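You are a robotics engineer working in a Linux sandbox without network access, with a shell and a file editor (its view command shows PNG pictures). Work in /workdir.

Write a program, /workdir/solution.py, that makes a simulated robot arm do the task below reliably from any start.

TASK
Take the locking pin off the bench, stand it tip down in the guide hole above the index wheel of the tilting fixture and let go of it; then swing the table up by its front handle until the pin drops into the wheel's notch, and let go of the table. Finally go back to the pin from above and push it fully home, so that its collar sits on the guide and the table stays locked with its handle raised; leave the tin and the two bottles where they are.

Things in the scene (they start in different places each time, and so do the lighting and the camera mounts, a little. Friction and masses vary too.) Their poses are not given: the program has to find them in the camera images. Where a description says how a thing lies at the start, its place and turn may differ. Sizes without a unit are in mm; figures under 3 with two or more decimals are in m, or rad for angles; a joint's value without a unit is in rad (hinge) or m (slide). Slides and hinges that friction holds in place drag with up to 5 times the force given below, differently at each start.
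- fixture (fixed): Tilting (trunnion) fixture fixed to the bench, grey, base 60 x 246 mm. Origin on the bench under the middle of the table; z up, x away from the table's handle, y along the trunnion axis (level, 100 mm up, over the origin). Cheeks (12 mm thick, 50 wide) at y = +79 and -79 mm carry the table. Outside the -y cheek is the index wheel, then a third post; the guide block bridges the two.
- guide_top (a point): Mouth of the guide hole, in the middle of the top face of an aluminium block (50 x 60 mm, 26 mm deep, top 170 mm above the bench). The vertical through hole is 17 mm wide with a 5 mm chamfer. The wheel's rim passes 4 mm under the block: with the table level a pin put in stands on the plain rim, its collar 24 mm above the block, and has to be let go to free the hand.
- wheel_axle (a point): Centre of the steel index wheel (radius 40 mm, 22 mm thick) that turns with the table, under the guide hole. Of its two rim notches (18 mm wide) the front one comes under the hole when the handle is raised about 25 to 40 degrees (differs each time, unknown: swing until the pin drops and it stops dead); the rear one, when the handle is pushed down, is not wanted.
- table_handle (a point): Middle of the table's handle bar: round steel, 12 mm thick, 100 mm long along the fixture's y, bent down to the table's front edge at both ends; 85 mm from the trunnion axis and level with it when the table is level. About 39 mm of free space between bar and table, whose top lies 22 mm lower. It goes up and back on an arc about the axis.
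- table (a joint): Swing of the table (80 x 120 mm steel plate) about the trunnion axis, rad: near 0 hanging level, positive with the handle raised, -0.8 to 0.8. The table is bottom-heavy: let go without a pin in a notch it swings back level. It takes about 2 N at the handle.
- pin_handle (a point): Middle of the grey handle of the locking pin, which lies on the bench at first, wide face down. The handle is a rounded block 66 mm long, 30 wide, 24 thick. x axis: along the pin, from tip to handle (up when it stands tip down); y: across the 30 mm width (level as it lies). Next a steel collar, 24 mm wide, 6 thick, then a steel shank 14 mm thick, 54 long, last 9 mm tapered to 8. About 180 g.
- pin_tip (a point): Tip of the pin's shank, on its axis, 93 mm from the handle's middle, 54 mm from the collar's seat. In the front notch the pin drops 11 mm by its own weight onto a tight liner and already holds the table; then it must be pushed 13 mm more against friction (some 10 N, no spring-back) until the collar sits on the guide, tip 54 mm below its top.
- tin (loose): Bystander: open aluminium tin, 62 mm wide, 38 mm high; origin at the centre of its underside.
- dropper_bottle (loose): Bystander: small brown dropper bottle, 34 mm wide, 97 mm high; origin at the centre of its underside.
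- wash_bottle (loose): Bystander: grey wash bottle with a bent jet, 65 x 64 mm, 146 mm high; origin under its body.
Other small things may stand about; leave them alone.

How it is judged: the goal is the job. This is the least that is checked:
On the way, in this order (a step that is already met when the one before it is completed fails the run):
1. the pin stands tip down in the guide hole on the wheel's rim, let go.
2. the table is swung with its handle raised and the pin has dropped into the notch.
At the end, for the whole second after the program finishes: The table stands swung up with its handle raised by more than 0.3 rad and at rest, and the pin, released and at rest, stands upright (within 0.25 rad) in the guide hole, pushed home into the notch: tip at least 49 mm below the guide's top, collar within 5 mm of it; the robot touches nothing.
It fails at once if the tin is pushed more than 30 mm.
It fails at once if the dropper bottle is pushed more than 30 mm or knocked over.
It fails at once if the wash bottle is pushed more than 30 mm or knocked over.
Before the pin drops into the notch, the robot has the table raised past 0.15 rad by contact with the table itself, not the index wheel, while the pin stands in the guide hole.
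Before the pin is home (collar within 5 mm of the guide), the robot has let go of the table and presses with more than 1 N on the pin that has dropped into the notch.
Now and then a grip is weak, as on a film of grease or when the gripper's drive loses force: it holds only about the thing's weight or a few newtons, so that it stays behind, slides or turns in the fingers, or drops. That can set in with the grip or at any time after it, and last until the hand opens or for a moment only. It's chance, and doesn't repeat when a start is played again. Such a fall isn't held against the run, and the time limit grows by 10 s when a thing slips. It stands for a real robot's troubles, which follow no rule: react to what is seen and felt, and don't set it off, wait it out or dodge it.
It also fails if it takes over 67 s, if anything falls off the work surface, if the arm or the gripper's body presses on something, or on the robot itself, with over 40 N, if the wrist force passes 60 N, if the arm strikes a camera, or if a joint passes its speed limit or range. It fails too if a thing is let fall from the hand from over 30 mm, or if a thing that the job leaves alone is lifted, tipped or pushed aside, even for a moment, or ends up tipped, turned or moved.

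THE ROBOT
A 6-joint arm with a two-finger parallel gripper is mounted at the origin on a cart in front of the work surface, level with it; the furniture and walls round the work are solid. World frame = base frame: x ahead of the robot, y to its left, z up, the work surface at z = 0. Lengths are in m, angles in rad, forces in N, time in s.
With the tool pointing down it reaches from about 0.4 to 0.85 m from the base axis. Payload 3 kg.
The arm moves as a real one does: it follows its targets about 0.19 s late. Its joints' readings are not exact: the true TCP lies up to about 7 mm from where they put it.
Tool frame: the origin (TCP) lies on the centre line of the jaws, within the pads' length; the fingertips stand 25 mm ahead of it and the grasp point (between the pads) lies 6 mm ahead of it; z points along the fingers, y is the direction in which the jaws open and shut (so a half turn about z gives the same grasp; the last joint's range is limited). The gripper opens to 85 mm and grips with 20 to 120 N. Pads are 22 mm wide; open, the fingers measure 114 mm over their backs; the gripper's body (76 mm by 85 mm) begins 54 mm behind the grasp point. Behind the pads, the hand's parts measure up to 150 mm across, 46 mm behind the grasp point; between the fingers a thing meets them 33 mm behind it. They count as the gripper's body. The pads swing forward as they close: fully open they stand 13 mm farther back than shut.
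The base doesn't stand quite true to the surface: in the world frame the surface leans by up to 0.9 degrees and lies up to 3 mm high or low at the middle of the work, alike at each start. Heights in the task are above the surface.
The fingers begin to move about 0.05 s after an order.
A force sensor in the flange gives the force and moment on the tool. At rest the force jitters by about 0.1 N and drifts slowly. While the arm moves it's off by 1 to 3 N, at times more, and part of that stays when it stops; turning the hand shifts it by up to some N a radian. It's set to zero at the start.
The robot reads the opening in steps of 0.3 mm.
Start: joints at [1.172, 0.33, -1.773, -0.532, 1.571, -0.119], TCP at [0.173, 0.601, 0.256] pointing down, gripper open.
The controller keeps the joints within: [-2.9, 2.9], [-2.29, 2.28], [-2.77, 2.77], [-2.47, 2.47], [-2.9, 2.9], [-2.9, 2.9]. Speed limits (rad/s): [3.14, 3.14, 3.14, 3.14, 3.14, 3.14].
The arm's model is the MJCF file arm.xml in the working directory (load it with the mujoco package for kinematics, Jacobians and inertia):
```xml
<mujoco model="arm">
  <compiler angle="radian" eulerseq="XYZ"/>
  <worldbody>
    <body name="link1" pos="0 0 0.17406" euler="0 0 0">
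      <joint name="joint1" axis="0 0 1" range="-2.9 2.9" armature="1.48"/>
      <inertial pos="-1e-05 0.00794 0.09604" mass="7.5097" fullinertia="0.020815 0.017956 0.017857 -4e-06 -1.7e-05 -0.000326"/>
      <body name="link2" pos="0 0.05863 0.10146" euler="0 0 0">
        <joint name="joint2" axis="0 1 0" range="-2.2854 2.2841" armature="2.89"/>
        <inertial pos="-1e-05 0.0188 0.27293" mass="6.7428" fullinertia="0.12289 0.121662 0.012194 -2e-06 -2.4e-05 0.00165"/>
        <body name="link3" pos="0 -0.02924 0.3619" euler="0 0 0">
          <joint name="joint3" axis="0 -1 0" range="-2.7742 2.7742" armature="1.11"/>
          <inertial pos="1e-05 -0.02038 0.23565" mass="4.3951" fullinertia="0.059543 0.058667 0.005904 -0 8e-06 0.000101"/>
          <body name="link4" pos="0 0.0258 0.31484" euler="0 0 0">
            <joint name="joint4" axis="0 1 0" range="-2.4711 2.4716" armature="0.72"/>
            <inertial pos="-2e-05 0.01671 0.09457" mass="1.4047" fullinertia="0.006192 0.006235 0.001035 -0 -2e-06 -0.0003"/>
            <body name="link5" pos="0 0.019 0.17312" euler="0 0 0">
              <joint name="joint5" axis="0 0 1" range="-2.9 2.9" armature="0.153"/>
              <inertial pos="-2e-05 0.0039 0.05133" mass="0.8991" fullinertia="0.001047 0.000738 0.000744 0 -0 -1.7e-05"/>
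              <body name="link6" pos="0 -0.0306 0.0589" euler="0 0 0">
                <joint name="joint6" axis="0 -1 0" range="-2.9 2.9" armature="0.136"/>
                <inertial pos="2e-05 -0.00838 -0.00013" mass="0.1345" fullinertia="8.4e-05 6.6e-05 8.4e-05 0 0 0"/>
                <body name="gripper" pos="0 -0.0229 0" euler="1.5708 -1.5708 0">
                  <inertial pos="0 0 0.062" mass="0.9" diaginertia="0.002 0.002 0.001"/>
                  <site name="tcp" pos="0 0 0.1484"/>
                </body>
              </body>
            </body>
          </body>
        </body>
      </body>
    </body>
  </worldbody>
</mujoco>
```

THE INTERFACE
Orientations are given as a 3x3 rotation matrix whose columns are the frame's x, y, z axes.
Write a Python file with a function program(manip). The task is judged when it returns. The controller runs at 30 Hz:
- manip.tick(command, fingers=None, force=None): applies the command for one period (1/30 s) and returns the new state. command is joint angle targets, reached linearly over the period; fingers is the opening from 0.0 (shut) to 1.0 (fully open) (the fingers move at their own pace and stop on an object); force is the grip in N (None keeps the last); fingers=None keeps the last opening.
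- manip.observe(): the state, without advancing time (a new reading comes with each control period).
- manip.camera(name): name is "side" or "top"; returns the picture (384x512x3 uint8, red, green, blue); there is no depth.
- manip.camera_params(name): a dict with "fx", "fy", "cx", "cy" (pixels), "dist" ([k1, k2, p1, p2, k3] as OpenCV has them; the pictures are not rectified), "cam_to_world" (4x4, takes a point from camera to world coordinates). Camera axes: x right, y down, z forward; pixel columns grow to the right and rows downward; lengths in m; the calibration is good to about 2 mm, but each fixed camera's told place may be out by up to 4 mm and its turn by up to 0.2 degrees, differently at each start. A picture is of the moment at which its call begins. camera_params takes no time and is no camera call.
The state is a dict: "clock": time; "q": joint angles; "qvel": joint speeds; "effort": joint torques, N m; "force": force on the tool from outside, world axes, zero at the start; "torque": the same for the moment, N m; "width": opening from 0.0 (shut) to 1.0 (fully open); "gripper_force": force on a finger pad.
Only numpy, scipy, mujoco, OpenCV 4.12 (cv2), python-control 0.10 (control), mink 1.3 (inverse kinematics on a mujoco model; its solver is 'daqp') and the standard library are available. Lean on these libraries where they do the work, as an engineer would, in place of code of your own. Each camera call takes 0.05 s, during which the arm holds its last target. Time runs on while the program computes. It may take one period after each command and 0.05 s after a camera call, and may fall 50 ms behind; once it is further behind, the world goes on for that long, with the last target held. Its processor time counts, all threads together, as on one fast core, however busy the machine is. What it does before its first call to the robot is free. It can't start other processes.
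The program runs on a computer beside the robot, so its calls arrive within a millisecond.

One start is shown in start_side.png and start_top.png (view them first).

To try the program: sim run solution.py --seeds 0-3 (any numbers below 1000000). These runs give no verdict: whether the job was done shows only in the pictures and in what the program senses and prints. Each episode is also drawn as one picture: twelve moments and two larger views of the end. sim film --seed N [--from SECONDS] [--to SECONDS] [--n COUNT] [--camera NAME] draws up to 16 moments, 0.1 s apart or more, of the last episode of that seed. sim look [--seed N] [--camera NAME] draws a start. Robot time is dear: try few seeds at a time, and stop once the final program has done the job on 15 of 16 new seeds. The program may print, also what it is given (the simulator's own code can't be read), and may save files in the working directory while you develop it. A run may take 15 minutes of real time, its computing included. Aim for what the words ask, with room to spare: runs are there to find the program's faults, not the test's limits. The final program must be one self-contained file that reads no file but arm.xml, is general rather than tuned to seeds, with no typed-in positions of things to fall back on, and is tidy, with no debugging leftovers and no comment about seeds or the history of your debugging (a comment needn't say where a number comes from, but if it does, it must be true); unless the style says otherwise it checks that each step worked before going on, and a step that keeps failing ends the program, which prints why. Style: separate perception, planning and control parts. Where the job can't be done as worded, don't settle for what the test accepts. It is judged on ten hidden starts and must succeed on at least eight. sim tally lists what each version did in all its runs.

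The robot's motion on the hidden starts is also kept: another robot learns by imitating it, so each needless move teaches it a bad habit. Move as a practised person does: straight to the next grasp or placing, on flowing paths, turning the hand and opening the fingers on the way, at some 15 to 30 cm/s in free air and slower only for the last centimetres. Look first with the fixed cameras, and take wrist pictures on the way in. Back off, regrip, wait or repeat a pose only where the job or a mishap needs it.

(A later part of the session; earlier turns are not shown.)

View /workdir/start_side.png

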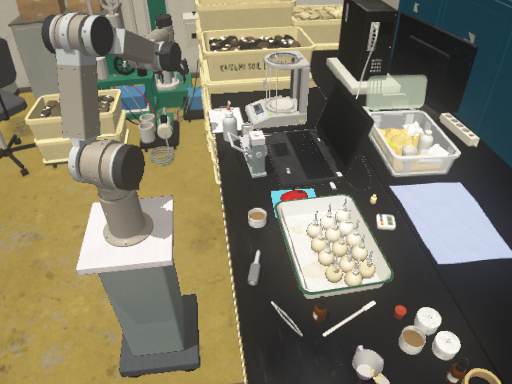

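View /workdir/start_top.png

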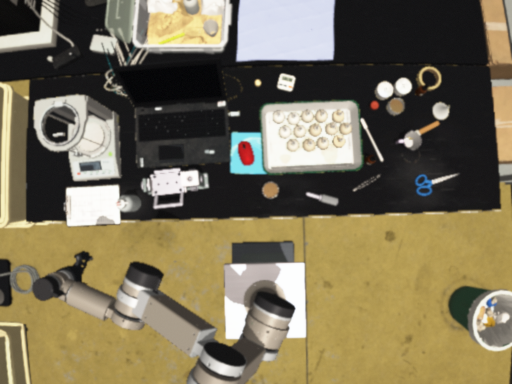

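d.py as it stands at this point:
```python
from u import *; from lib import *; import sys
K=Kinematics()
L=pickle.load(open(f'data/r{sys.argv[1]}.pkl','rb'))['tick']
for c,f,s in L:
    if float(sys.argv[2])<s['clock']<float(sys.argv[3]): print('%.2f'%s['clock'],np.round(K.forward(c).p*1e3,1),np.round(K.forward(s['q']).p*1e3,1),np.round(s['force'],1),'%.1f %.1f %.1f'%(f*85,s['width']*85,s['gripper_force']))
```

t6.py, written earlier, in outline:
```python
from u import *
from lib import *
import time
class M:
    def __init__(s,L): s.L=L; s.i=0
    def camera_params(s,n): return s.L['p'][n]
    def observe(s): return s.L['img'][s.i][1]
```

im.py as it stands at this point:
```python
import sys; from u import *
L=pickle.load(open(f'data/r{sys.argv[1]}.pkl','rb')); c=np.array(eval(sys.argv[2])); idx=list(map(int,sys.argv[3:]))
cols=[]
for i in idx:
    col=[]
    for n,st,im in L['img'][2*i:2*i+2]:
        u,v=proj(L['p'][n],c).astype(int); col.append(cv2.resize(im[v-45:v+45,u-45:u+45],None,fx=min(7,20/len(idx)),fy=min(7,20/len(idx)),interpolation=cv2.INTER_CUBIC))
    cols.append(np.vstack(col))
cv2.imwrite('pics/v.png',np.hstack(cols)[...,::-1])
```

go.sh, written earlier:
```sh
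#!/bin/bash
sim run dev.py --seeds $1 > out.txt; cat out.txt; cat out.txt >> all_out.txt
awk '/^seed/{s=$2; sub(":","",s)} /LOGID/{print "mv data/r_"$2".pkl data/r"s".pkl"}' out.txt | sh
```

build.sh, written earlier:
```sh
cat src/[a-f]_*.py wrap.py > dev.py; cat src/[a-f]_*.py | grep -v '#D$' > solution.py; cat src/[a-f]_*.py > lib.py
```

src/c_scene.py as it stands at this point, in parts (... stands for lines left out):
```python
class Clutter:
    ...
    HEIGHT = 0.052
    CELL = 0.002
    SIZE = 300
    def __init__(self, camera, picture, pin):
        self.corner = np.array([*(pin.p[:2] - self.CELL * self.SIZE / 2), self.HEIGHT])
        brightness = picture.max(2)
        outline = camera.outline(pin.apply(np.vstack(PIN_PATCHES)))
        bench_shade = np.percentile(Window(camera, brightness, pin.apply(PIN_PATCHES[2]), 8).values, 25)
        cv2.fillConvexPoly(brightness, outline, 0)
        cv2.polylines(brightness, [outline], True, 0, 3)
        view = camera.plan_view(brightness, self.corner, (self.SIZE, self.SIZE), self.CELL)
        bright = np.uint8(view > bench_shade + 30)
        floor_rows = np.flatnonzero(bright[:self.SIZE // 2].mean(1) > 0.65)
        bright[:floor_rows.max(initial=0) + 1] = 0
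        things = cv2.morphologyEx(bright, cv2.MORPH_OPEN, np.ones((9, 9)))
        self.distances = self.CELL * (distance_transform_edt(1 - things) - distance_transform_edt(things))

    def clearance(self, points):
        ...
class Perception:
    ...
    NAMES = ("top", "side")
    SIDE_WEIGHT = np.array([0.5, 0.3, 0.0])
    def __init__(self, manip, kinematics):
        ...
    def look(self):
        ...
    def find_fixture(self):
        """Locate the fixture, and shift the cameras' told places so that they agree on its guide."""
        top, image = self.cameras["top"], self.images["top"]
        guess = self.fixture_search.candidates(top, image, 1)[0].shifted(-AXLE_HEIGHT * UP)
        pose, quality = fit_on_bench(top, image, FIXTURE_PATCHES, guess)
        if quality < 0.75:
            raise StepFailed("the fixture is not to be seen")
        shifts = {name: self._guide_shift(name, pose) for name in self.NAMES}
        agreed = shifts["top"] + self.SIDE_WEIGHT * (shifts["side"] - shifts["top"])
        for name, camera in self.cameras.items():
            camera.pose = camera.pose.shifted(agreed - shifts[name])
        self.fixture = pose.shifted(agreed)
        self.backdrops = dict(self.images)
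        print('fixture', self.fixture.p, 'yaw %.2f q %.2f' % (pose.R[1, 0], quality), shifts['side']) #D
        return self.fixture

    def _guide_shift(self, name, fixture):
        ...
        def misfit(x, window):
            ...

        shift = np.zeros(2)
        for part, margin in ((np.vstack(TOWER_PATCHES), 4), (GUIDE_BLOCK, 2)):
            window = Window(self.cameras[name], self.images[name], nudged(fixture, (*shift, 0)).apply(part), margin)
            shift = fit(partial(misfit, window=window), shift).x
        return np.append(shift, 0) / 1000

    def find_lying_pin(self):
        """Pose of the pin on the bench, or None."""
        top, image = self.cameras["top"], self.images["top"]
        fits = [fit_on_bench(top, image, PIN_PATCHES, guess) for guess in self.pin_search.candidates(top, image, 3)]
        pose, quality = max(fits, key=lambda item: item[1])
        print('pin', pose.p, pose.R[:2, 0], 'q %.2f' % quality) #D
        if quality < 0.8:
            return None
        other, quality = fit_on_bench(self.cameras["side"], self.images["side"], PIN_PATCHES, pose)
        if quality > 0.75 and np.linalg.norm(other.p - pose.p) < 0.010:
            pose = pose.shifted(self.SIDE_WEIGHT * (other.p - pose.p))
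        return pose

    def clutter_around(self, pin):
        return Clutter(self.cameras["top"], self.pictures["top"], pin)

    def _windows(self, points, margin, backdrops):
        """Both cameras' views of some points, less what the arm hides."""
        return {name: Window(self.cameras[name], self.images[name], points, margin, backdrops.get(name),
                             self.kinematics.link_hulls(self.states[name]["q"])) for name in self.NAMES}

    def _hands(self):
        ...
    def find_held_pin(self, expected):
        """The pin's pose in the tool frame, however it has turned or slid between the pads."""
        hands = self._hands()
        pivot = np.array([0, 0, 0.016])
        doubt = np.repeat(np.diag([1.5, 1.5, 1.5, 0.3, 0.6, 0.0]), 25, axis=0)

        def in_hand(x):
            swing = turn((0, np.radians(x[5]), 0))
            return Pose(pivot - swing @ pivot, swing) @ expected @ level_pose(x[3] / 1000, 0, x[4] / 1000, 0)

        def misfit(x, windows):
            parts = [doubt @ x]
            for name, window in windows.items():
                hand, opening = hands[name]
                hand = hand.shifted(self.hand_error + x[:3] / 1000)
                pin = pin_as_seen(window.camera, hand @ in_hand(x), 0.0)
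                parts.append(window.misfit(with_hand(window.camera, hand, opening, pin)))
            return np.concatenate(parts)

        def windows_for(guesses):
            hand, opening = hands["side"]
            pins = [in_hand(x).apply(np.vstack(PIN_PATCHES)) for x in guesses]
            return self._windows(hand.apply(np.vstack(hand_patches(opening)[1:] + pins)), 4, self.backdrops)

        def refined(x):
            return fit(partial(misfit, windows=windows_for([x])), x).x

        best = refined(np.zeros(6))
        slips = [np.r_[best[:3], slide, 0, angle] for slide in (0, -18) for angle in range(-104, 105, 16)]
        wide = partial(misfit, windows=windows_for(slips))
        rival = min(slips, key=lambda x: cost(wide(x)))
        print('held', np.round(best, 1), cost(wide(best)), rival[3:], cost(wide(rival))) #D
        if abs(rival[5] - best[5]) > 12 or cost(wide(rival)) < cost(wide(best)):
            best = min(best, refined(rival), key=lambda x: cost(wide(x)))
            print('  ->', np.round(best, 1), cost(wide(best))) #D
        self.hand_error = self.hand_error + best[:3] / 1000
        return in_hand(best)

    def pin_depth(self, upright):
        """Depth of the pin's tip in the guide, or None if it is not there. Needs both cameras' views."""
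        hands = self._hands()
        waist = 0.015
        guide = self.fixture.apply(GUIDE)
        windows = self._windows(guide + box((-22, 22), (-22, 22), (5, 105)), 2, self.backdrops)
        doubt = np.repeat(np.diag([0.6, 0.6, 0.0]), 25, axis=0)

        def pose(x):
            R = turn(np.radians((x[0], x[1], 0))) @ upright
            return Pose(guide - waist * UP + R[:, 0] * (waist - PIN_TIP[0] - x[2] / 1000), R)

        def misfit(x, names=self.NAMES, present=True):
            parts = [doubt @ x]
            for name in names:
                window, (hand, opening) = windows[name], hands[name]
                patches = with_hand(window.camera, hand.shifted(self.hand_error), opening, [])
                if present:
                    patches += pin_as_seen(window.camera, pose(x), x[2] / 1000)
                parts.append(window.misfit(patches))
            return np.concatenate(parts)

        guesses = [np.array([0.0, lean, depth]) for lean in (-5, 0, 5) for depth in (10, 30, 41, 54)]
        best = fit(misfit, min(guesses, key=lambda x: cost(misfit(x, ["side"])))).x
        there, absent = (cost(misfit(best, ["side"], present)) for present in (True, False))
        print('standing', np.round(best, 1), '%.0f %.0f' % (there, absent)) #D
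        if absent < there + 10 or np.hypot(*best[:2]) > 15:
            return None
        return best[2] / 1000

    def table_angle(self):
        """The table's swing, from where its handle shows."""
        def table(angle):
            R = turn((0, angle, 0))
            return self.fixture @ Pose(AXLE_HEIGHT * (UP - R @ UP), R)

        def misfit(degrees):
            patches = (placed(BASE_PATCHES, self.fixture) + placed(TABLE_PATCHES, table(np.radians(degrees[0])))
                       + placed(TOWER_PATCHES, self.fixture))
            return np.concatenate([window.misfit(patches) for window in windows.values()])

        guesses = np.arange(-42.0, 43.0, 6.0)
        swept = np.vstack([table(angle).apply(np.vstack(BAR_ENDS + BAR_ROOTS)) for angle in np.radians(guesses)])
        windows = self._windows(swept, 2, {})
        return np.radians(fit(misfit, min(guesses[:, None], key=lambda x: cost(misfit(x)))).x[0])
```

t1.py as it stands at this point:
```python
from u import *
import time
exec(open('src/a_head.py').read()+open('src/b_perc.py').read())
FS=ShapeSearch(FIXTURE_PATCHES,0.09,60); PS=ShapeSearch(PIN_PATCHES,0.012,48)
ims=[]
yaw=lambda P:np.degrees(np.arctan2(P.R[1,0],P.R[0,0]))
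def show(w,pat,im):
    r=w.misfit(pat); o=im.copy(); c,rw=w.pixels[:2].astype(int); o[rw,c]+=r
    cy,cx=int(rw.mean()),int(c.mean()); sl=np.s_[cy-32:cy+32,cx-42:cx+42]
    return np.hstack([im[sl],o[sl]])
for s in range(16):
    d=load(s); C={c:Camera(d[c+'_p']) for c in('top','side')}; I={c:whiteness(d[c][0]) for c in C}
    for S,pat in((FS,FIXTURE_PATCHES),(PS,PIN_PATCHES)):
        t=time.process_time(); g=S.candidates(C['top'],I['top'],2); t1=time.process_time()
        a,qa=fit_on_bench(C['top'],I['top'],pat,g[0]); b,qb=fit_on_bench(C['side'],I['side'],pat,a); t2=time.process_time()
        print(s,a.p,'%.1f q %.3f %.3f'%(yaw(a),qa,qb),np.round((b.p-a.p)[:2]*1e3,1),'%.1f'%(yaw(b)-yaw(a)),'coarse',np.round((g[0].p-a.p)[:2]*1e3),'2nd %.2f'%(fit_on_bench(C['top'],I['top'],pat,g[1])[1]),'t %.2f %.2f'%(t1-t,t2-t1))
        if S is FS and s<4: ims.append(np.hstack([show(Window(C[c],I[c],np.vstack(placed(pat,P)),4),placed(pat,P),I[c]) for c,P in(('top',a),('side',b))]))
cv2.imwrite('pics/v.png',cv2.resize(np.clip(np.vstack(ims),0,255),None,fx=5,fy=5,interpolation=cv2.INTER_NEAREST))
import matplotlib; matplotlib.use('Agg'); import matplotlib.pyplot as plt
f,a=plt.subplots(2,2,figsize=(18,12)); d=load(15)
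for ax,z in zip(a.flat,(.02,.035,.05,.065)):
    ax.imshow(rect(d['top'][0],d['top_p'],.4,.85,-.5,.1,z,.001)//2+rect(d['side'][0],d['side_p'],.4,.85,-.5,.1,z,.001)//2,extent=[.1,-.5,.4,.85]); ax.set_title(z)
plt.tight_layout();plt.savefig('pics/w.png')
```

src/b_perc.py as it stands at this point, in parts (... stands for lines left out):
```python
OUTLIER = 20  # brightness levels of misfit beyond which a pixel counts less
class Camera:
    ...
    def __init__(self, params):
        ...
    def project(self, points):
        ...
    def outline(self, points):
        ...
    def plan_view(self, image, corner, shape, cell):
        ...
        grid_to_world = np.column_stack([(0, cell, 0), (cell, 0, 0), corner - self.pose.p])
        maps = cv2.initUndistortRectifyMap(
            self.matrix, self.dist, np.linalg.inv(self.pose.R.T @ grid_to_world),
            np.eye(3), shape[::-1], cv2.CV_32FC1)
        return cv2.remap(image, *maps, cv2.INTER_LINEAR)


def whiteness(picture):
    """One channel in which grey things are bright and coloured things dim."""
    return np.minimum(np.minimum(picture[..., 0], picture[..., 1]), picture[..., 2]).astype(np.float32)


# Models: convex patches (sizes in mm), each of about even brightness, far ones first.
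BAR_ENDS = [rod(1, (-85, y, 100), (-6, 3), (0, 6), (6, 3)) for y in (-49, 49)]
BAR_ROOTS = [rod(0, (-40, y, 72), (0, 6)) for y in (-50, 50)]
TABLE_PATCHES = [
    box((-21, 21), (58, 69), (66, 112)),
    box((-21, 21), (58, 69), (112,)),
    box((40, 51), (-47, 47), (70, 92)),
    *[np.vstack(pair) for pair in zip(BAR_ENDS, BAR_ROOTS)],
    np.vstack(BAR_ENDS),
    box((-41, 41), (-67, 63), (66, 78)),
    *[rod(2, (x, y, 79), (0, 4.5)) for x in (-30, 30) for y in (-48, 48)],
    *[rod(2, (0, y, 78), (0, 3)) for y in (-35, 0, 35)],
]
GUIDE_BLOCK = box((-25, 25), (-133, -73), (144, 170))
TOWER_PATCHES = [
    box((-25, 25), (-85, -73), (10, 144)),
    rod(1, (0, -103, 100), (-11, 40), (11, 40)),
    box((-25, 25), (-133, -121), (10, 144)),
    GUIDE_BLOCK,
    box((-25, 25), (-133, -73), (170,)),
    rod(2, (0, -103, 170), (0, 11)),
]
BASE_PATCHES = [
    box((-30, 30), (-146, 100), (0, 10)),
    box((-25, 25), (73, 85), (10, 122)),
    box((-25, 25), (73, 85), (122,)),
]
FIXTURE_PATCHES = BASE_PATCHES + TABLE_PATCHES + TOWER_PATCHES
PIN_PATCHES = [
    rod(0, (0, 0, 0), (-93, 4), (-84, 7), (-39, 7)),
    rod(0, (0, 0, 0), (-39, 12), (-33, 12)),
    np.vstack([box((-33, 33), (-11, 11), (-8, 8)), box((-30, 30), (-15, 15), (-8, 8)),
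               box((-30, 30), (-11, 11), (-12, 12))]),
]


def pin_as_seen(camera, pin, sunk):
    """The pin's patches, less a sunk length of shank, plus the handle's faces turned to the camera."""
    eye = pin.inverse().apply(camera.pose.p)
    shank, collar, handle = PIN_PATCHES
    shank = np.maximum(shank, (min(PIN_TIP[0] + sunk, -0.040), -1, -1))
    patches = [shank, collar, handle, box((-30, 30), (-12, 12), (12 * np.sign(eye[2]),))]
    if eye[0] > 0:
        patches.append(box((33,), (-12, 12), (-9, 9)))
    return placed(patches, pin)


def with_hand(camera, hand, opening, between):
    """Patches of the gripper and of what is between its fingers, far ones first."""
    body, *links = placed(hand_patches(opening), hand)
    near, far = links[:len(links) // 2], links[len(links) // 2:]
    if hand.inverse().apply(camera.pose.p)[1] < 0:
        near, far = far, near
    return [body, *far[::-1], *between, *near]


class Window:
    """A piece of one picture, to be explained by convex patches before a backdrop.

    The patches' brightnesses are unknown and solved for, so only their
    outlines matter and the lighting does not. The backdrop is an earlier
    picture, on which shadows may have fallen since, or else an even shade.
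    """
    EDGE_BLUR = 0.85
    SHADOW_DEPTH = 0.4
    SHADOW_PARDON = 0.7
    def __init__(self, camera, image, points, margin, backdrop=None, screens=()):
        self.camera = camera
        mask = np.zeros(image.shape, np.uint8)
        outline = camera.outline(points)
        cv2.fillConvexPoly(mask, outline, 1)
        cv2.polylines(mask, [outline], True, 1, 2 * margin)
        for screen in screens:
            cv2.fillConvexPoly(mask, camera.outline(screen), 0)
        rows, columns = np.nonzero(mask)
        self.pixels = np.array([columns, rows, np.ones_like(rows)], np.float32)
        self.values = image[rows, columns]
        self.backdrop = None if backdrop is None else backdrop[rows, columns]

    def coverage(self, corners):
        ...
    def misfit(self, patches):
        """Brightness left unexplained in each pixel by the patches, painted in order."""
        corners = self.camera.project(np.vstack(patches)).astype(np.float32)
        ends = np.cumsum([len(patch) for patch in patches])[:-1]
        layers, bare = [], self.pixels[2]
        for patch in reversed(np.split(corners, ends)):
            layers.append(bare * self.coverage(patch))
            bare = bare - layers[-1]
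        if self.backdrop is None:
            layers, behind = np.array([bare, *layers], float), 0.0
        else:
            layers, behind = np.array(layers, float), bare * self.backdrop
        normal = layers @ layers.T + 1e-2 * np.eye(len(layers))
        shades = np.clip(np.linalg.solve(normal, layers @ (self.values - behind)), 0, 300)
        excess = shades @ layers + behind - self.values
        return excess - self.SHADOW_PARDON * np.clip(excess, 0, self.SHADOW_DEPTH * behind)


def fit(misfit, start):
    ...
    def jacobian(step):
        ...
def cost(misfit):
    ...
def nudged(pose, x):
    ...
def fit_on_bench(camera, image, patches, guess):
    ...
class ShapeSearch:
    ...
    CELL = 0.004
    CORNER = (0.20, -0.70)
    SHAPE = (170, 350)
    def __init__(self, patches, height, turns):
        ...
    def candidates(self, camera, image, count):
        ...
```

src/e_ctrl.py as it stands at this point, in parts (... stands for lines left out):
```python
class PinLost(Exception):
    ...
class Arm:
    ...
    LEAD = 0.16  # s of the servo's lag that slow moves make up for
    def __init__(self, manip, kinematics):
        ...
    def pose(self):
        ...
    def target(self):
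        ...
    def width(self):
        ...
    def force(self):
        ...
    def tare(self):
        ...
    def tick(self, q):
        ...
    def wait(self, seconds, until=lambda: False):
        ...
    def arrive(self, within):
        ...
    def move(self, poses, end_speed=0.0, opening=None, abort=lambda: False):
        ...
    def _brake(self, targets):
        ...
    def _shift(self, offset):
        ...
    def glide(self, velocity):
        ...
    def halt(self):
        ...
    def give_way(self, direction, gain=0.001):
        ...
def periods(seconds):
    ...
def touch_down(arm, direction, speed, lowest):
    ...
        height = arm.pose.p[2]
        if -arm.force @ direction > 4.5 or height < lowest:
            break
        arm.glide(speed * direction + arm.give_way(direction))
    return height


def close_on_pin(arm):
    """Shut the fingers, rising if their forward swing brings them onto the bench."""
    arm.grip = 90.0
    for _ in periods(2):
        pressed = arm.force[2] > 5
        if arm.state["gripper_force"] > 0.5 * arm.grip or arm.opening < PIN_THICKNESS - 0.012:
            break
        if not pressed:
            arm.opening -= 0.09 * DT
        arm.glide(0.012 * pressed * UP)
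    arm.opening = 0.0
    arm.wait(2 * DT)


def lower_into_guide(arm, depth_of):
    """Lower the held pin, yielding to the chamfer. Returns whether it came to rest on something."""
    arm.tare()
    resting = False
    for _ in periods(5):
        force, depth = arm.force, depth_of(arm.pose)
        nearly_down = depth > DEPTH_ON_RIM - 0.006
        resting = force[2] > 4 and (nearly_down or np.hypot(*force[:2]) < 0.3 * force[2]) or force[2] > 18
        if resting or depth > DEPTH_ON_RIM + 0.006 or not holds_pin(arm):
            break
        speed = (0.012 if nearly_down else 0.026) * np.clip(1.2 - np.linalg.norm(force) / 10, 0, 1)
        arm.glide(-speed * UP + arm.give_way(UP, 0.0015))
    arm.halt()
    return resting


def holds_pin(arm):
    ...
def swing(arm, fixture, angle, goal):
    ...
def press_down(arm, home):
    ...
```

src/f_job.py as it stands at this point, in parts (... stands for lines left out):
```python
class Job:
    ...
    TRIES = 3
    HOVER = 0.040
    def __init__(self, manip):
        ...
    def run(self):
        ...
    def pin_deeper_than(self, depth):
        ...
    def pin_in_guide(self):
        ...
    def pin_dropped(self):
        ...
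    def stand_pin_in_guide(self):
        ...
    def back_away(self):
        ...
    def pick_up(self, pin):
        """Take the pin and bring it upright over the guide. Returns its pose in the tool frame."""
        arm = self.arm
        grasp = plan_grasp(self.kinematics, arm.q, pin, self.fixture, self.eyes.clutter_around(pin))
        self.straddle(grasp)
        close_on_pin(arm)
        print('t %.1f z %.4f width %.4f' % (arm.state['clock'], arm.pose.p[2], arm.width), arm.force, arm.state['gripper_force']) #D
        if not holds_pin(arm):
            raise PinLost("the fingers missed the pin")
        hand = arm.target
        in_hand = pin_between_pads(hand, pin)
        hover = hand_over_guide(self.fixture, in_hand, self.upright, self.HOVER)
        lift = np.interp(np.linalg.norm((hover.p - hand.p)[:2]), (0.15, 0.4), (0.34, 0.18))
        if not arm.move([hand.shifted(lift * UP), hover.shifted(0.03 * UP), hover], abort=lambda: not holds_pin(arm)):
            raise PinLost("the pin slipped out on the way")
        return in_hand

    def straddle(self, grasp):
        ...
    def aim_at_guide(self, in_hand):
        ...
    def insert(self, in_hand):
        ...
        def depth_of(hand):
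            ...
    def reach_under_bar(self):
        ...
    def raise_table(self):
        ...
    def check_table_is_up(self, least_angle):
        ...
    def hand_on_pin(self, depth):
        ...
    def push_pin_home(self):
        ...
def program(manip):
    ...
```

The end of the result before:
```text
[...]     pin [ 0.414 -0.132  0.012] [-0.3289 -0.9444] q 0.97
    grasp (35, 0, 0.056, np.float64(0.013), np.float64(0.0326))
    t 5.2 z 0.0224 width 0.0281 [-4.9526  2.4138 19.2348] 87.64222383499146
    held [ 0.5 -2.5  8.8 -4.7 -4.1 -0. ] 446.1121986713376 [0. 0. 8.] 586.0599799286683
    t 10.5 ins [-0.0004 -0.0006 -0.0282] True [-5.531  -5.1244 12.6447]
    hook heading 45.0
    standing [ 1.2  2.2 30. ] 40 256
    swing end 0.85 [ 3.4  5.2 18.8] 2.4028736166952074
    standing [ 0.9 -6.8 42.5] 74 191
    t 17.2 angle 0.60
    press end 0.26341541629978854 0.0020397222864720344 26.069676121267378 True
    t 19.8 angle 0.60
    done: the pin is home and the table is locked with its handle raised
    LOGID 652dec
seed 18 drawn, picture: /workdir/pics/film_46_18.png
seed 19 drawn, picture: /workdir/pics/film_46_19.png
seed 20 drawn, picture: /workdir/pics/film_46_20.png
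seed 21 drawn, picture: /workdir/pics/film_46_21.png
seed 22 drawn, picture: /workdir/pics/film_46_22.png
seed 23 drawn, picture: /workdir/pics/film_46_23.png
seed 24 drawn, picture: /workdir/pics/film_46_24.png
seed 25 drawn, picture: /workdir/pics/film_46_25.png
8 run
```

```bash
cd /workdir; python d.py 21 4.9 5.6; python - <<'E'
s=open('src/c_scene.py').read()
s=s.replace('''        self.backdrops = dict(self.images)
''','''        self.backdrops = {name: self._without_handle(name) for name in self.NAMES}
''').replace('''    def find_lying_pin''','''    def _without_handle(self, name):
        """A camera's picture with the table's handle painted out, as the backdrop of later looks."""
        mask = np.zeros(self.images[name].shape, np.uint8)
        for patch in placed(HANDLE_PATCHES, self.fixture):
            paint(mask, self.cameras[name].outline(patch), 1, margin=1)
        return cv2.inpaint(np.uint8(self.images[name]), mask, 2, cv2.INPAINT_NS).astype(np.float32)

    def find_lying_pin''').replace("_windows(swept, 2, {})","_windows(swept, 2)").replace(", self.backdrops)",")").replace("margin, backdrops):","margin):").replace("backdrops.get(name)","self.backdrops[name]")
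s=s.replace('''        outline = camera.outline(pin.apply(np.vstack(PIN_PATCHES)))
''','').replace('''        cv2.fillConvexPoly(brightness, outline, 0)
        cv2.polylines(brightness, [outline], True, 0, 3)
''','''        paint(brightness, camera.outline(pin.apply(np.vstack(PIN_PATCHES))), 0, margin=1)
''').replace("np.arange(-42.0, 43.0, 6.0)","np.arange(-10.0, 46.0, 5.0)")
open('src/c_scene.py','w').write(s)
s=open('src/b_perc.py').read()
s=s.replace('''    *[np.vstack(pair) for pair in zip(BAR_ENDS, BAR_ROOTS)],
    np.vstack(BAR_ENDS),
''','''    *HANDLE_PATCHES,
''').replace("TABLE_PATCHES = [","HANDLE_PATCHES = [np.vstack(pair) for pair in (*zip(BAR_ENDS, BAR_ROOTS), BAR_ENDS)]\nTABLE_PATCHES = [")
s=s.replace('''        outline = camera.outline(points)
        cv2.fillConvexPoly(mask, outline, 1)
        cv2.polylines(mask, [outline], True, 1, 2 * margin)
''','''        paint(mask, camera.outline(points), 1, margin)
''').replace('''def whiteness''','''def paint(image, outline, value, margin):
    """Fill a convex outline and a margin of some pixels round it."""
    cv2.fillConvexPoly(image, outline, value)
    cv2.polylines(image, [outline], True, value, 2 * margin)


def whiteness''')
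open('src/b_perc.py','w').write(s)
E
sh build.sh; mkdir -p data/e2; for s in 8 9 10 11 15 16 17 18 19 20 21 22 23 24 25; do cp data/r$s.pkl data/e2; done
cat > t9.py <<'E'
from t6 import *
import io,contextlib
for s in (8,9,10,11,*range(15,26)):
    L=pickle.load(open(f'data/e2/r{s}.pkl','rb')); m=M(L); e=Perception(m,K); e.look()
    with contextlib.redirect_stdout(io.StringIO()): e.find_fixture()
    m.i=0; o=[]
    while m.i<len(L['img']): e.look(); o.append(e.table_angle())
    print(s,np.round(o,2))
E
OPENBLAS_NUM_THREADS=1 python t9.py; python im.py 20 "(.42,.24,.25)" 0 1 2
```

View /workdir/pics/v.png

```text
4.93 [ 420.4 -191.2   23.3] [ 420.8 -191.3   22.6] [-1.4  0.4 -0.2] 53.0 56.0 0.0
4.97 [ 420.4 -191.2   23.3] [ 420.7 -191.3   22.4] [-1.1  0.4 -0. ] 50.0 54.6 0.0
5.00 [ 420.4 -191.2   23.3] [ 420.7 -191.3   22.4] [-1.1  0.1  0.2] 47.0 51.8 0.0
5.03 [ 420.4 -191.2   23.3] [ 420.7 -191.3   22.4] [-0.8  0.1  0.2] 44.0 48.8 0.0
5.07 [ 420.4 -191.2   23.3] [ 420.7 -191.3   22.4] [-1.2 -0.  -0. ] 41.0 45.7 0.0
5.10 [ 420.4 -191.2   23.3] [ 420.7 -191.3   22.4] [-0.8  0.2  0.4] 38.0 42.6 0.0
5.13 [ 420.4 -191.2   23.3] [ 420.7 -191.3   22.3] [-0.7  0.1  0.1] 35.0 39.9 0.0
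5.17 [ 420.4 -191.2   23.3] [ 420.7 -191.3   22.3] [-1.3 -0.   0.2] 32.0 36.8 0.0
5.20 [ 420.4 -191.2   23.3] [ 420.7 -191.3   22.3] [-1.1 -0.   0.3] 29.0 33.7 0.0
5.23 [ 420.4 -191.2   23.3] [ 420.6 -191.3   22.3] [-4.7 -0.7  3. ] 26.0 30.7 1.8
5.27 [ 420.4 -191.2   23.3] [ 420.7 -191.5   22.5] [-11.5  -1.8  35.4] 23.0 28.7 65.8
5.30 [ 420.4 -191.2   23.3] [ 420.8 -191.5   22.5] [-11.4  -4.7  44.4] 0.0 28.1 86.5
5.33 [ 420.4 -191.2   23.3] [ 420.8 -191.5   22.5] [-11.7  -4.9  44.1] 0.0 28.1 86.5
5.37 [ 420.4 -191.2   23.7] [ 420.8 -191.5   22.5] [-11.6  -4.8  44. ] 0.0 28.1 86.5
5.40 [ 420.4 -191.2   24.7] [ 420.8 -191.5   22.5] [-11.9  -4.6  44.1] 0.0 28.1 86.5
5.43 [ 420.4 -191.2   26.5] [ 420.8 -191.5   22.5] [-11.8  -4.6  44.2] 0.0 28.1 86.5
5.47 [ 420.5 -191.2   28.9] [ 420.8 -191.5   22.6] [-5.  -2.2 18.3] 0.0 28.1 87.5
5.50 [ 420.5 -191.1   32. ] [ 420.8 -191.5   22.8] [-1.4  0.6 -2.4] 0.0 28.1 88.7
5.53 [ 420.5 -191.    35.8] [ 420.6 -191.4   23.3] [-1.   0.9 -1.8] 0.0 28.1 88.7
5.57 [ 420.6 -190.8   40.3] [ 420.4 -191.1   24.3] [-1.3  0.8 -2.4] 0.0 28.1 88.7
8 [0.02 0.03 0.03 0.69 0.44 0.43]
9 [0.03 0.02 0.06 0.71 0.47 0.47]
10 [-0.    0.01  0.04  0.75  0.48  0.48]
11 [-0.    0.02  0.05  0.8   0.53  0.54]
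15 [0.02 0.04 0.03 0.75 0.47 0.47]
16 [-0.    0.01  0.    0.72  0.46  0.46]
17 [0.01 0.01 0.01 0.8  0.55 0.55]
18 [-0.02  0.01 -0.02  0.66  0.41  0.4 ]
19 [-0.    0.01  0.04  0.78  0.52  0.51]
20 [0.03 0.04 0.04 0.06 0.77 0.51 0.51]
21 [0.   0.01 0.01 0.73 0.46]
22 [0.03 0.05 0.09 0.76 0.48 0.48]
23 [-0.    0.01  0.01  0.72  0.46  0.45]
24 [0.01 0.02 0.01 0.74 0.49 0.48]
25 [0.05 0.07 0.06 0.81 0.59 0.59]
```

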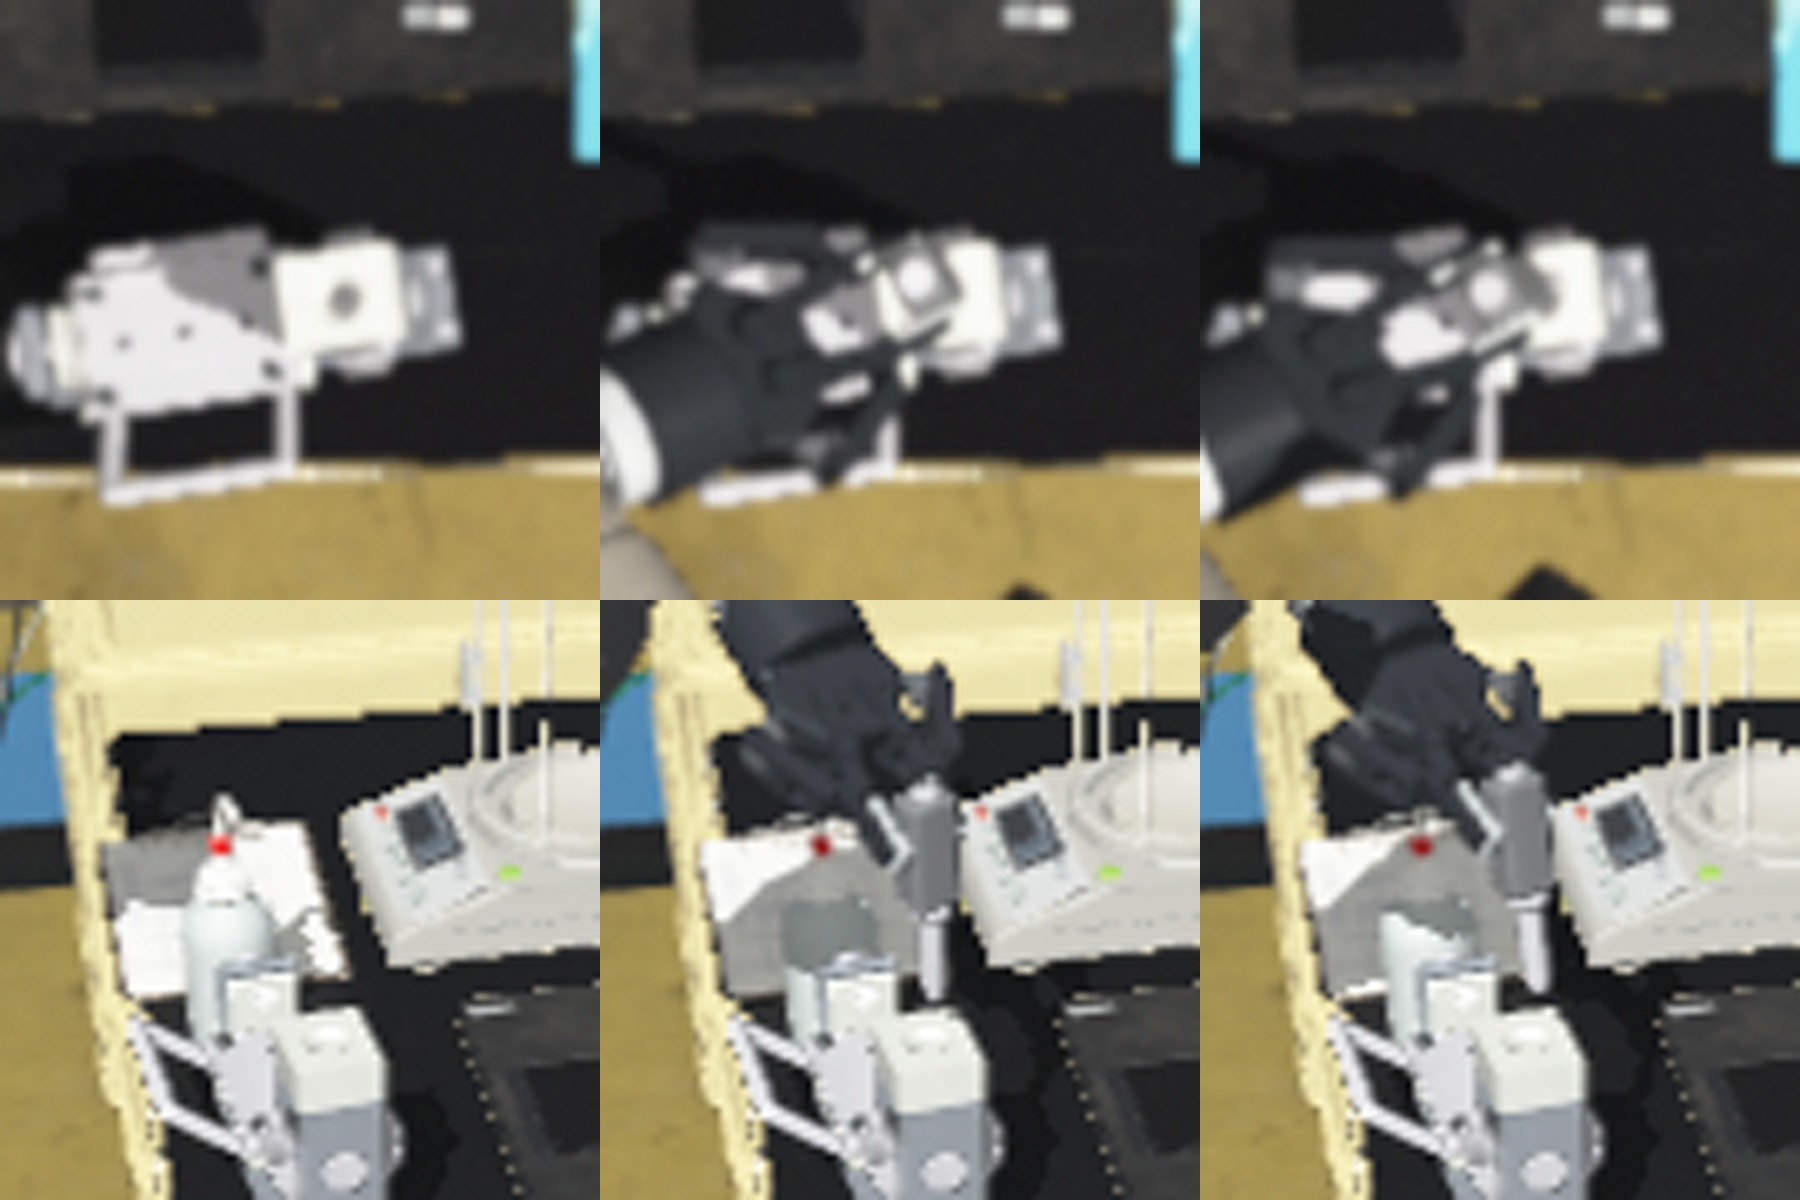

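```bash
cd /workdir; python - <<'E'
s=open('src/b_perc.py').read()
s=s.replace("np.clip(excess, 0, self.SHADOW_DEPTH * behind)","np.clip(excess, -self.SHADOW_LIFT * behind, self.SHADOW_DEPTH * behind)").replace("    SHADOW_PARDON","    SHADOW_LIFT = 0.0\n    SHADOW_PARDON")
s=s.replace("box((33,), (-12, 12), (-9, 9))","PIN_END").replace("def pin_as_seen","PIN_END = box((33,), (-12, 12), (-9, 9))\n\n\ndef pin_as_seen").replace("]\n\n\nPIN_END","]\nPIN_END")
open('src/b_perc.py','w').write(s)
s=open('src/c_scene.py').read()
s=s.replace('''        best = refined(np.zeros(6))
''','''        near = windows_for([np.zeros(6)])
        best = refined(np.r_[fit(lambda x: misfit(np.r_[x, 0], near), np.zeros(5)).x, 0])
''')
open('src/c_scene.py','w').write(s)
E
sh build.sh; cat > t10.py <<'E'
from t6 import *
import io,contextlib,lib,sys
from multiprocessing import Pool
S=(8,9,10,11,*range(15,26))
def one(a):
    s,cfg,off=a; exec(cfg,lib.__dict__)
    L=pickle.load(open(f'data/e2/r{s}.pkl','rb')); m=M(L); e=Perception(m,K); e.look()
    with contextlib.redirect_stdout(io.StringIO()):
        F=e.find_fixture(); P=e.find_lying_pin(); g=[x for x in L['tick'] if x[2]['gripper_force']>60]
        ih=pin_between_pads(K.forward(g[0][0]),P); e.look(); sw=turn((0,np.radians(off),0)); pv=np.array([0,0,.016])
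        r=e.find_held_pin(Pose(pv-sw@pv,sw)@ih)
    tip=(K.forward(g[-1][2]['q']).shifted(e.hand_error)@r).apply(PIN_TIP)-F.apply(GUIDE)+.03*UP
    D=r.R@ih.R.T
    return [*tip*1e3,np.degrees(np.arctan2(D[0,2],D[0,0]))]
if __name__=='__main__':
  top="PIN_END=box((33,),(-9,9),(-7,7));PIN_PATCHES[2]=np.vstack([box((-33,33),(-9,9),(-7,7)),box((-29,28),(-15,15),(-8,8)),box((-29,28),(-11,11),(-12,12))]);"
  for cfg in ['','Window.SHADOW_DEPTH=.52','Window.SHADOW_DEPTH=.52;Window.SHADOW_PARDON=.85','Window.SHADOW_DEPTH=.52;Window.SHADOW_PARDON=.85;Window.SHADOW_LIFT=.5',top+'Window.SHADOW_DEPTH=.52;Window.SHADOW_PARDON=.85',top+'Window.SHADOW_DEPTH=.52;Window.SHADOW_PARDON=.92',top+'Window.SHADOW_DEPTH=.52;Window.SHADOW_PARDON=.85;Window.EDGE_BLUR=.65']:
    with Pool(4) as p: r=np.array(p.map(one,[(s,cfg,0) for s in S]))
    print(cfg[-80:],'\n  mean',r.mean(0).round(1),'std',r.std(0).round(1),'max',np.abs(r).max(0).round(1))
E
OPENBLAS_NUM_THREADS=1 python t10.py
```

```text
 
  mean [-0.8  0.8  0.6 -1.1] std [1.1 1.4 1.  1.1] max [3.3 4.7 2.  2.6]
Window.SHADOW_DEPTH=.52 
  mean [-0.7  0.8  0.5 -1.1] std [1.1 1.4 1.  1.1] max [3.3 4.4 2.1 2.5]
Window.SHADOW_DEPTH=.52;Window.SHADOW_PARDON=.85 
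  mean [-0.8  1.1  0.5 -1.3] std [1.  1.3 1.  1.1] max [3.4 4.4 2.  2.7]
Window.SHADOW_DEPTH=.52;Window.SHADOW_PARDON=.85;Window.SHADOW_LIFT=.5 
  mean [-1.   1.6  0.4 -1.5] std [0.9 1.1 0.8 1.3] max [3.2 4.3 1.6 3.9]
x((-29,28),(-11,11),(-12,12))]);Window.SHADOW_DEPTH=.52;Window.SHADOW_PARDON=.85 
  mean [-0.8  1.   1.2 -1.3] std [1.2 1.5 0.8 1.3] max [3.5 4.1 2.6 3.7]
x((-29,28),(-11,11),(-12,12))]);Window.SHADOW_DEPTH=.52;Window.SHADOW_PARDON=.92 
  mean [-0.8  1.1  1.2 -1.3] std [1.1 1.5 0.8 1.3] max [3.5 4.2 2.6 3.7]
-12,12))]);Window.SHADOW_DEPTH=.52;Window.SHADOW_PARDON=.85;Window.EDGE_BLUR=.65 
  mean [-0.5  0.5  1.3 -1. ] std [1.1 1.4 0.8 1. ] max [3.1 4.1 3.1 2.8]
```

```bash
cd /workdir; python - <<'E'
s=open('src/b_perc.py').read()
s=s.replace("-self.SHADOW_LIFT * behind","0").replace("    SHADOW_LIFT = 0.0\n","").replace("SHADOW_DEPTH = 0.4","SHADOW_DEPTH = 0.5").replace("PARDON = 0.7","PARDON = 0.8")
open('src/b_perc.py','w').write(s)
s=open('src/c_scene.py').read()
s=s.replace("best = min(best, refined(rival), key=lambda x: cost(wide(x)))\n","rival = refined(rival)\n            if cost(wide(rival)) < cost(wide(best)) - 30:\n                best = rival\n")
open('src/c_scene.py','w').write(s)
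s=open('src/e_ctrl.py').read()
a=s.index('def close_on_pin'); b=s.index('def lower_into_guide')
s=s[:a]+'''def close_on_pin(arm):
    """Shut the fingers lightly, and tighten them as the hand starts to rise.

    The pads swing forward as they close, so a firm grip taken at rest would jam the pin on the bench.
    """
    arm.grip = 20.0
    for _ in periods(2):
        if arm.opening < PIN_THICKNESS - 0.005:
            break
        pressed = arm.force[2] > 5
        if not pressed:
            arm.opening -= 0.09 * DT
        arm.glide(0.010 * UP * (pressed or arm.opening < PIN_WIDTH + 0.002))
    arm.opening, arm.grip = 0.0, 90.0


'''+s[b:]
open('src/e_ctrl.py','w').write(s)
s=open('src/f_job.py').read()
s=s.replace("        close_on_pin(arm)\n","        in_hand = pin_between_pads(arm.pose, pin)\n        close_on_pin(arm)\n").replace("        in_hand = pin_between_pads(hand, pin)\n","")
open('src/f_job.py','w').write(s)
E
sh build.sh; cat > t11.py <<'E'
from t10 import *
for off in (0,6,-10,20,-35,60,-85):
    with Pool(4) as p: r=np.array(p.map(one,[(s,'',off) for s in S]))
    print(off,r[:,3].round(0),'max',np.abs(r).max(0).round(1))
E
OPENBLAS_NUM_THREADS=1 python t11.py; ./go.sh 20-21 | grep -vE "standing|hook|fixture|LOGID|drawn"; ./go.sh 26-31 | grep -vE "hook|LOGID|drawn"
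```

```text
0 [-2.  1. -1. -2. -2. -2. -0. -1. -0. -2. -3. -0. -1. -3. -0.] max [3.3 4.4 2.1 2.5]
6 [-2.  5. -2. -2.  6. -2. -0. -1. -0. -2. -3. -0. -1. -2. -0.] max [ 3.4  7.3 12.2  6. ]
-10 [ -2.   1.  -6.  -9.  -6.  -2.  -0.  -1.  -0.  -2.  -7. -11.  -5. -10.  -6.] max [12.6 19.2  3.7 10.7]
20 [-2.  5. -2. -3. -3. -2. -0. -1. -0. -2. 11. -0. -4. -3. -0.] max [ 3.9  7.7 12.9 11.5]
-35 [ -2.   4. -17.  -9.  -2.  -2.  -0.  -1.  -0.  -9.  -2. -11.   3. -10.  -0.] max [12.5 30.2 13.  16.5]
60 [ -2.   2.  -2.  -8. 172.  -2.  -0.  -1.  -0.  -2.  -2. -11.  -1.  -9.  -0.] max [ 12.8  19.5 180.  171.6]
-85 [ -2.   2.  -2.  -9. 172.  -2.  -0.  -1.  -0.  -2.  -2. -11.  -1.  -9.  -0.] max [ 12.7  19.4 180.1 171.7]
seed 20: ran (21.39 s, 0.46 s of it while the program computed)
  peaks (forces smoothed over 0.04 s; joint_speed as a share of its limit): {'wrist_N': 36.68, 'joint_speed': 0.47}
  printed:
    pin [ 0.4224 -0.2429  0.012 ] [ 0.0175 -0.9998] q 0.98
    grasp (35, 0, 0.056, np.float64(0.013), np.float64(0.0178))
    t 5.5 z 0.0227 width 0.0295 [-0.8099 -0.3841 -0.7866] 20.416513681411743
    held [  1.5  -7.    5.3 -12.5  -5.5  -1.9] 1220.9647867713563 [-18.   0.  -8.] 1340.318679620366
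    t 10.9 ins [-0.0003  0.0017 -0.0241] True [-0.3587 -1.1022 13.5496]
    swing end 0.79 [5.  6.1 9.2] 1.4991971690089896
    t 17.4 angle 0.51
    press end 0.26335873642157503 0.0019563459281846107 28.726290648192023 True
    t 20.0 angle 0.51
    done: the pin is home and the table is locked with its handle raised
seed 21: ran (18.33 s, 0.43 s of it while the program computed)
  peaks (forces smoothed over 0.04 s; joint_speed as a share of its limit): {'wrist_N': 11.52, 'joint_speed': 0.54}
  printed:
    pin [ 0.4204 -0.193   0.012 ] [-0.0304 -0.9995] q 0.98
    grasp (35, 0, 0.056, np.float64(0.013), np.float64(0.0174))
    t 5.4 z 0.0230 width 0.0295 [-0.0949  0.804  -1.4655] 20.20898401737213
    held [ 0.8 -1.6  8.5 -7.8 -3.9 -3.2] 606.4013170638268 [ 0.  0. -8.] 707.5502077987255
    t 11.1 ins [-0.0019  0.0021 -0.0311] True [-3.864  -1.1974 12.9707]
    pin [ 0.4717 -0.4443  0.012 ] [ 0.4697 -0.8828] q 0.74
    pin [ 0.4717 -0.4443  0.012 ] [ 0.4691 -0.8831] q 0.74
    stopped: the pin is not to be seen on the bench
2 run
seed 26: ran (21.67 s, 0.34 s of it while the program computed)
  peaks (forces smoothed over 0.04 s; joint_speed as a share of its limit): {'wrist_N': 29.67, 'joint_speed': 0.46}
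  printed:
    fixture [0.4204 0.3138 0.    ] yaw 0.20 q 0.96 [ 0.001  -0.0114  0.    ]
    pin [ 0.3939 -0.2386  0.012 ] [-0.5375 -0.8433] q 0.97
    grasp (35, 0, 0.056, np.float64(0.013), np.float64(0.0593))
    t 5.5 z 0.0231 width 0.0295 [ 0.0491  0.3584 -2.2653] 20.93137353658676
    held [-0.8 -2.7  7.9 -7.8 -3.6 -1.5] 618.3533825461191 [ 0.  0. -8.] 813.3146876167965
    t 11.2 ins [ 0.0002  0.0001 -0.0304] True [-2.4143  0.216   6.1476]
    standing [ 0.8  1.3 30.1] 72 304
    swing end 0.73 [ 7.7  8.3 10.9] 2.493971190883851
    standing [ 3.  -7.8 42. ] 64 246
    t 17.7 angle 0.45
    press end 0.26308619632550984 0.002205893536276371 22.40315203442256 True
    t 20.3 angle 0.44
    done: the pin is home and the table is locked with its handle raised
seed 27: ran (21.67 s, 0.37 s of it while the program computed)
  peaks (forces smoothed over 0.04 s; joint_speed as a share of its limit): {'wrist_N': 32.08, 'joint_speed': 0.45}
  printed:
    fixture [0.416  0.2938 0.    ] yaw 0.07 q 0.94 [-0.0018 -0.0008  0.    ]
    pin [ 0.3979 -0.276   0.012 ] [-0.4359 -0.9   ] q 0.98
    grasp (35, 0, 0.056, np.float64(0.013), np.float64(0.0576))
    t 5.7 z 0.0231 width 0.0295 [ 0.546   0.878  -1.1628] 20.686217844486237
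    held [ 3.3 -3.5  9.1 -9.8 -5.1 -0.4] 858.8969219901552 [-18.   0.  -8.] 1027.355788369957
    t 11.3 ins [ 0.0002  0.0001 -0.03  ] True [-2.2172 -0.964   9.4189]
    standing [ 0.9  1.3 30.7] 42 203
    swing end 0.73 [ 6.2  8.5 11.1] 2.3125826750912317
    standing [ 2.2 -8.1 40.4] 60 141
    t 17.7 angle 0.44
    press end 0.26332598680696795 0.00200187313236716 25.105167818788598 True
    t 20.3 angle 0.43
    done: the pin is home and the table is locked with its handle raised
seed 28: ran (22.05 s, 0.35 s of it while the program computed)
  peaks (forces smoothed over 0.04 s; joint_speed as a share of its limit): {'wrist_N': 33.24, 'joint_speed': 0.47}
  printed:
    fixture [0.476  0.2653 0.    ] yaw -0.03 q 0.97 [-0.0025 -0.0119  0.    ]
    pin [ 0.4356 -0.2778  0.012 ] [-0.2783 -0.9605] q 0.97
    grasp (35, 0, 0.056, np.float64(0.013), np.float64(0.014))
    t 5.7 z 0.0230 width 0.0295 [-0.146   0.3286 -1.0806] 20.48257291316986
    held [-0.3 -1.   8.1 -4.6 -6.1 -0.1] 1154.2226320171915 [ 0.  0. -8.] 1337.251554216801
    t 11.4 ins [-0.0007 -0.0007 -0.03  ] True [-5.9826 -3.5917 13.0886]
    standing [ 1.   0.9 28.5] 48 288
    swing end 0.85 [ 5.5  6.3 21.8] 2.3258135650141445
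    standing [ 2.5 -7.3 38.4] 92 345
    t 18.1 angle 0.57
    press end 0.2629039860958918 0.0017257375245071649 24.612081271952704 True
    t 20.6 angle 0.57
    done: the pin is home and the table is locked with its handle raised
seed 29: ran (22.31 s, 0.31 s of it while the program computed)
  peaks (forces smoothed over 0.04 s; joint_speed as a share of its limit): {'wrist_N': 35.37, 'joint_speed': 0.47}
  printed:
    fixture [0.4417 0.3507 0.    ] yaw 0.05 q 0.97 [ 0.0027 -0.0017  0.    ]
    pin [ 0.4086 -0.3183  0.012 ] [-0.6383 -0.7698] q 0.97
    grasp (35, 0, 0.056, np.float64(0.013), np.float64(0.0559))
    t 5.7 z 0.0232 width 0.0295 [ 0.2509  1.0468 -2.1314] 20.093968212604523
    held [ 1.1 -2.9  8.6 -5.2 -4.6 -0.5] 906.1295761273707 [ 0.  0. -8.] 1094.7548066626593
    t 11.6 ins [-0.0002 -0.0002 -0.0285] True [-5.533  -4.3279 12.124 ]
    standing [ 0.6  1.4 28.3] 43 199
    swing end 0.86 [ 5.5  7.4 14. ] 2.5898835827422086
    standing [ 2.7 -7.4 40. ] 45 184
    t 18.3 angle 0.56
    press end 0.26290702209099287 0.002050484361881044 27.75205452194205 True
    t 20.9 angle 0.56
    done: the pin is home and the table is locked with its handle raised
seed 30: ran (22.03 s, 0.43 s of it while the program computed)
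  peaks (forces smoothed over 0.04 s; joint_speed as a share of its limit): {'wrist_N': 32.54, 'joint_speed': 0.46}
  printed:
    fixture [0.4123 0.3304 0.    ] yaw 0.16 q 0.90 [0.0051 0.0012 0.    ]
    pin [ 0.3742 -0.2873  0.012 ] [-0.2857 -0.9583] q 0.98
    grasp (35, 0, 0.056, np.float64(0.013), np.float64(0.0756))
    t 5.7 z 0.0228 width 0.0295 [ 0.1781 -0.6466 -2.349 ] 20.085802674293518
    held [  1.   -5.2   6.3 -10.5  -3.8  -0.6] 851.7703402019939 [0. 0. 8.] 988.1219617820185
    t 11.7 ins [ 0.0003  0.0002 -0.0318] True [-2.9918 -0.6884  9.5998]
    standing [ 0.2  0.6 30.6] 52 387
    swing end 0.74 [ 6.1  7.8 10.3] 1.1197246347749705
    standing [ 2.5 -8.4 44.1] 64 123
    t 18.1 angle 0.45
    press end 0.2634319572790108 0.002183750387690253 25.431398116959667 True
    t 20.6 angle 0.44
    done: the pin is home and the table is locked with its handle raised
seed 31: ran (22.05 s, 0.42 s of it while the program computed)
  peaks (forces smoothed over 0.04 s; joint_speed as a share of its limit): {'wrist_N': 34.35, 'joint_speed': 0.44}
  printed:
    fixture [0.4653 0.2903 0.    ] yaw 0.12 q 0.96 [-0.0108 -0.0138  0.    ]
    pin [ 0.4399 -0.2646  0.012 ] [ 0.3441 -0.9389] q 0.98
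    grasp (35, 20, 0.056, np.float64(0.0114), np.float64(0.0133))
    t 5.7 z 0.0310 width 0.0315 [-0.3307 -0.7334 -1.9777] 18.756957133300602
    held [  0.4  -5.9  10.1 -10.4  -4.2  -1.4] 887.0354044750763 [-18.   0.  -8.] 1022.8561592240628
    t 11.5 ins [ 0.0001 -0.     -0.0306] True [-4.0668 -1.3187 10.2013]
    standing [ 1.   0.7 30. ] 76 159
    swing end 0.76 [ 7.   9.3 12.5] 1.5219986273556925
    standing [ 1.4 -7.2 41.4] 93 224
    t 18.1 angle 0.47
    press end 0.2627287424100009 0.00206084821668695 26.888228412847916 True
    t 20.6 angle 0.46
    done: the pin is home and the table is locked with its handle raised
6 run
```

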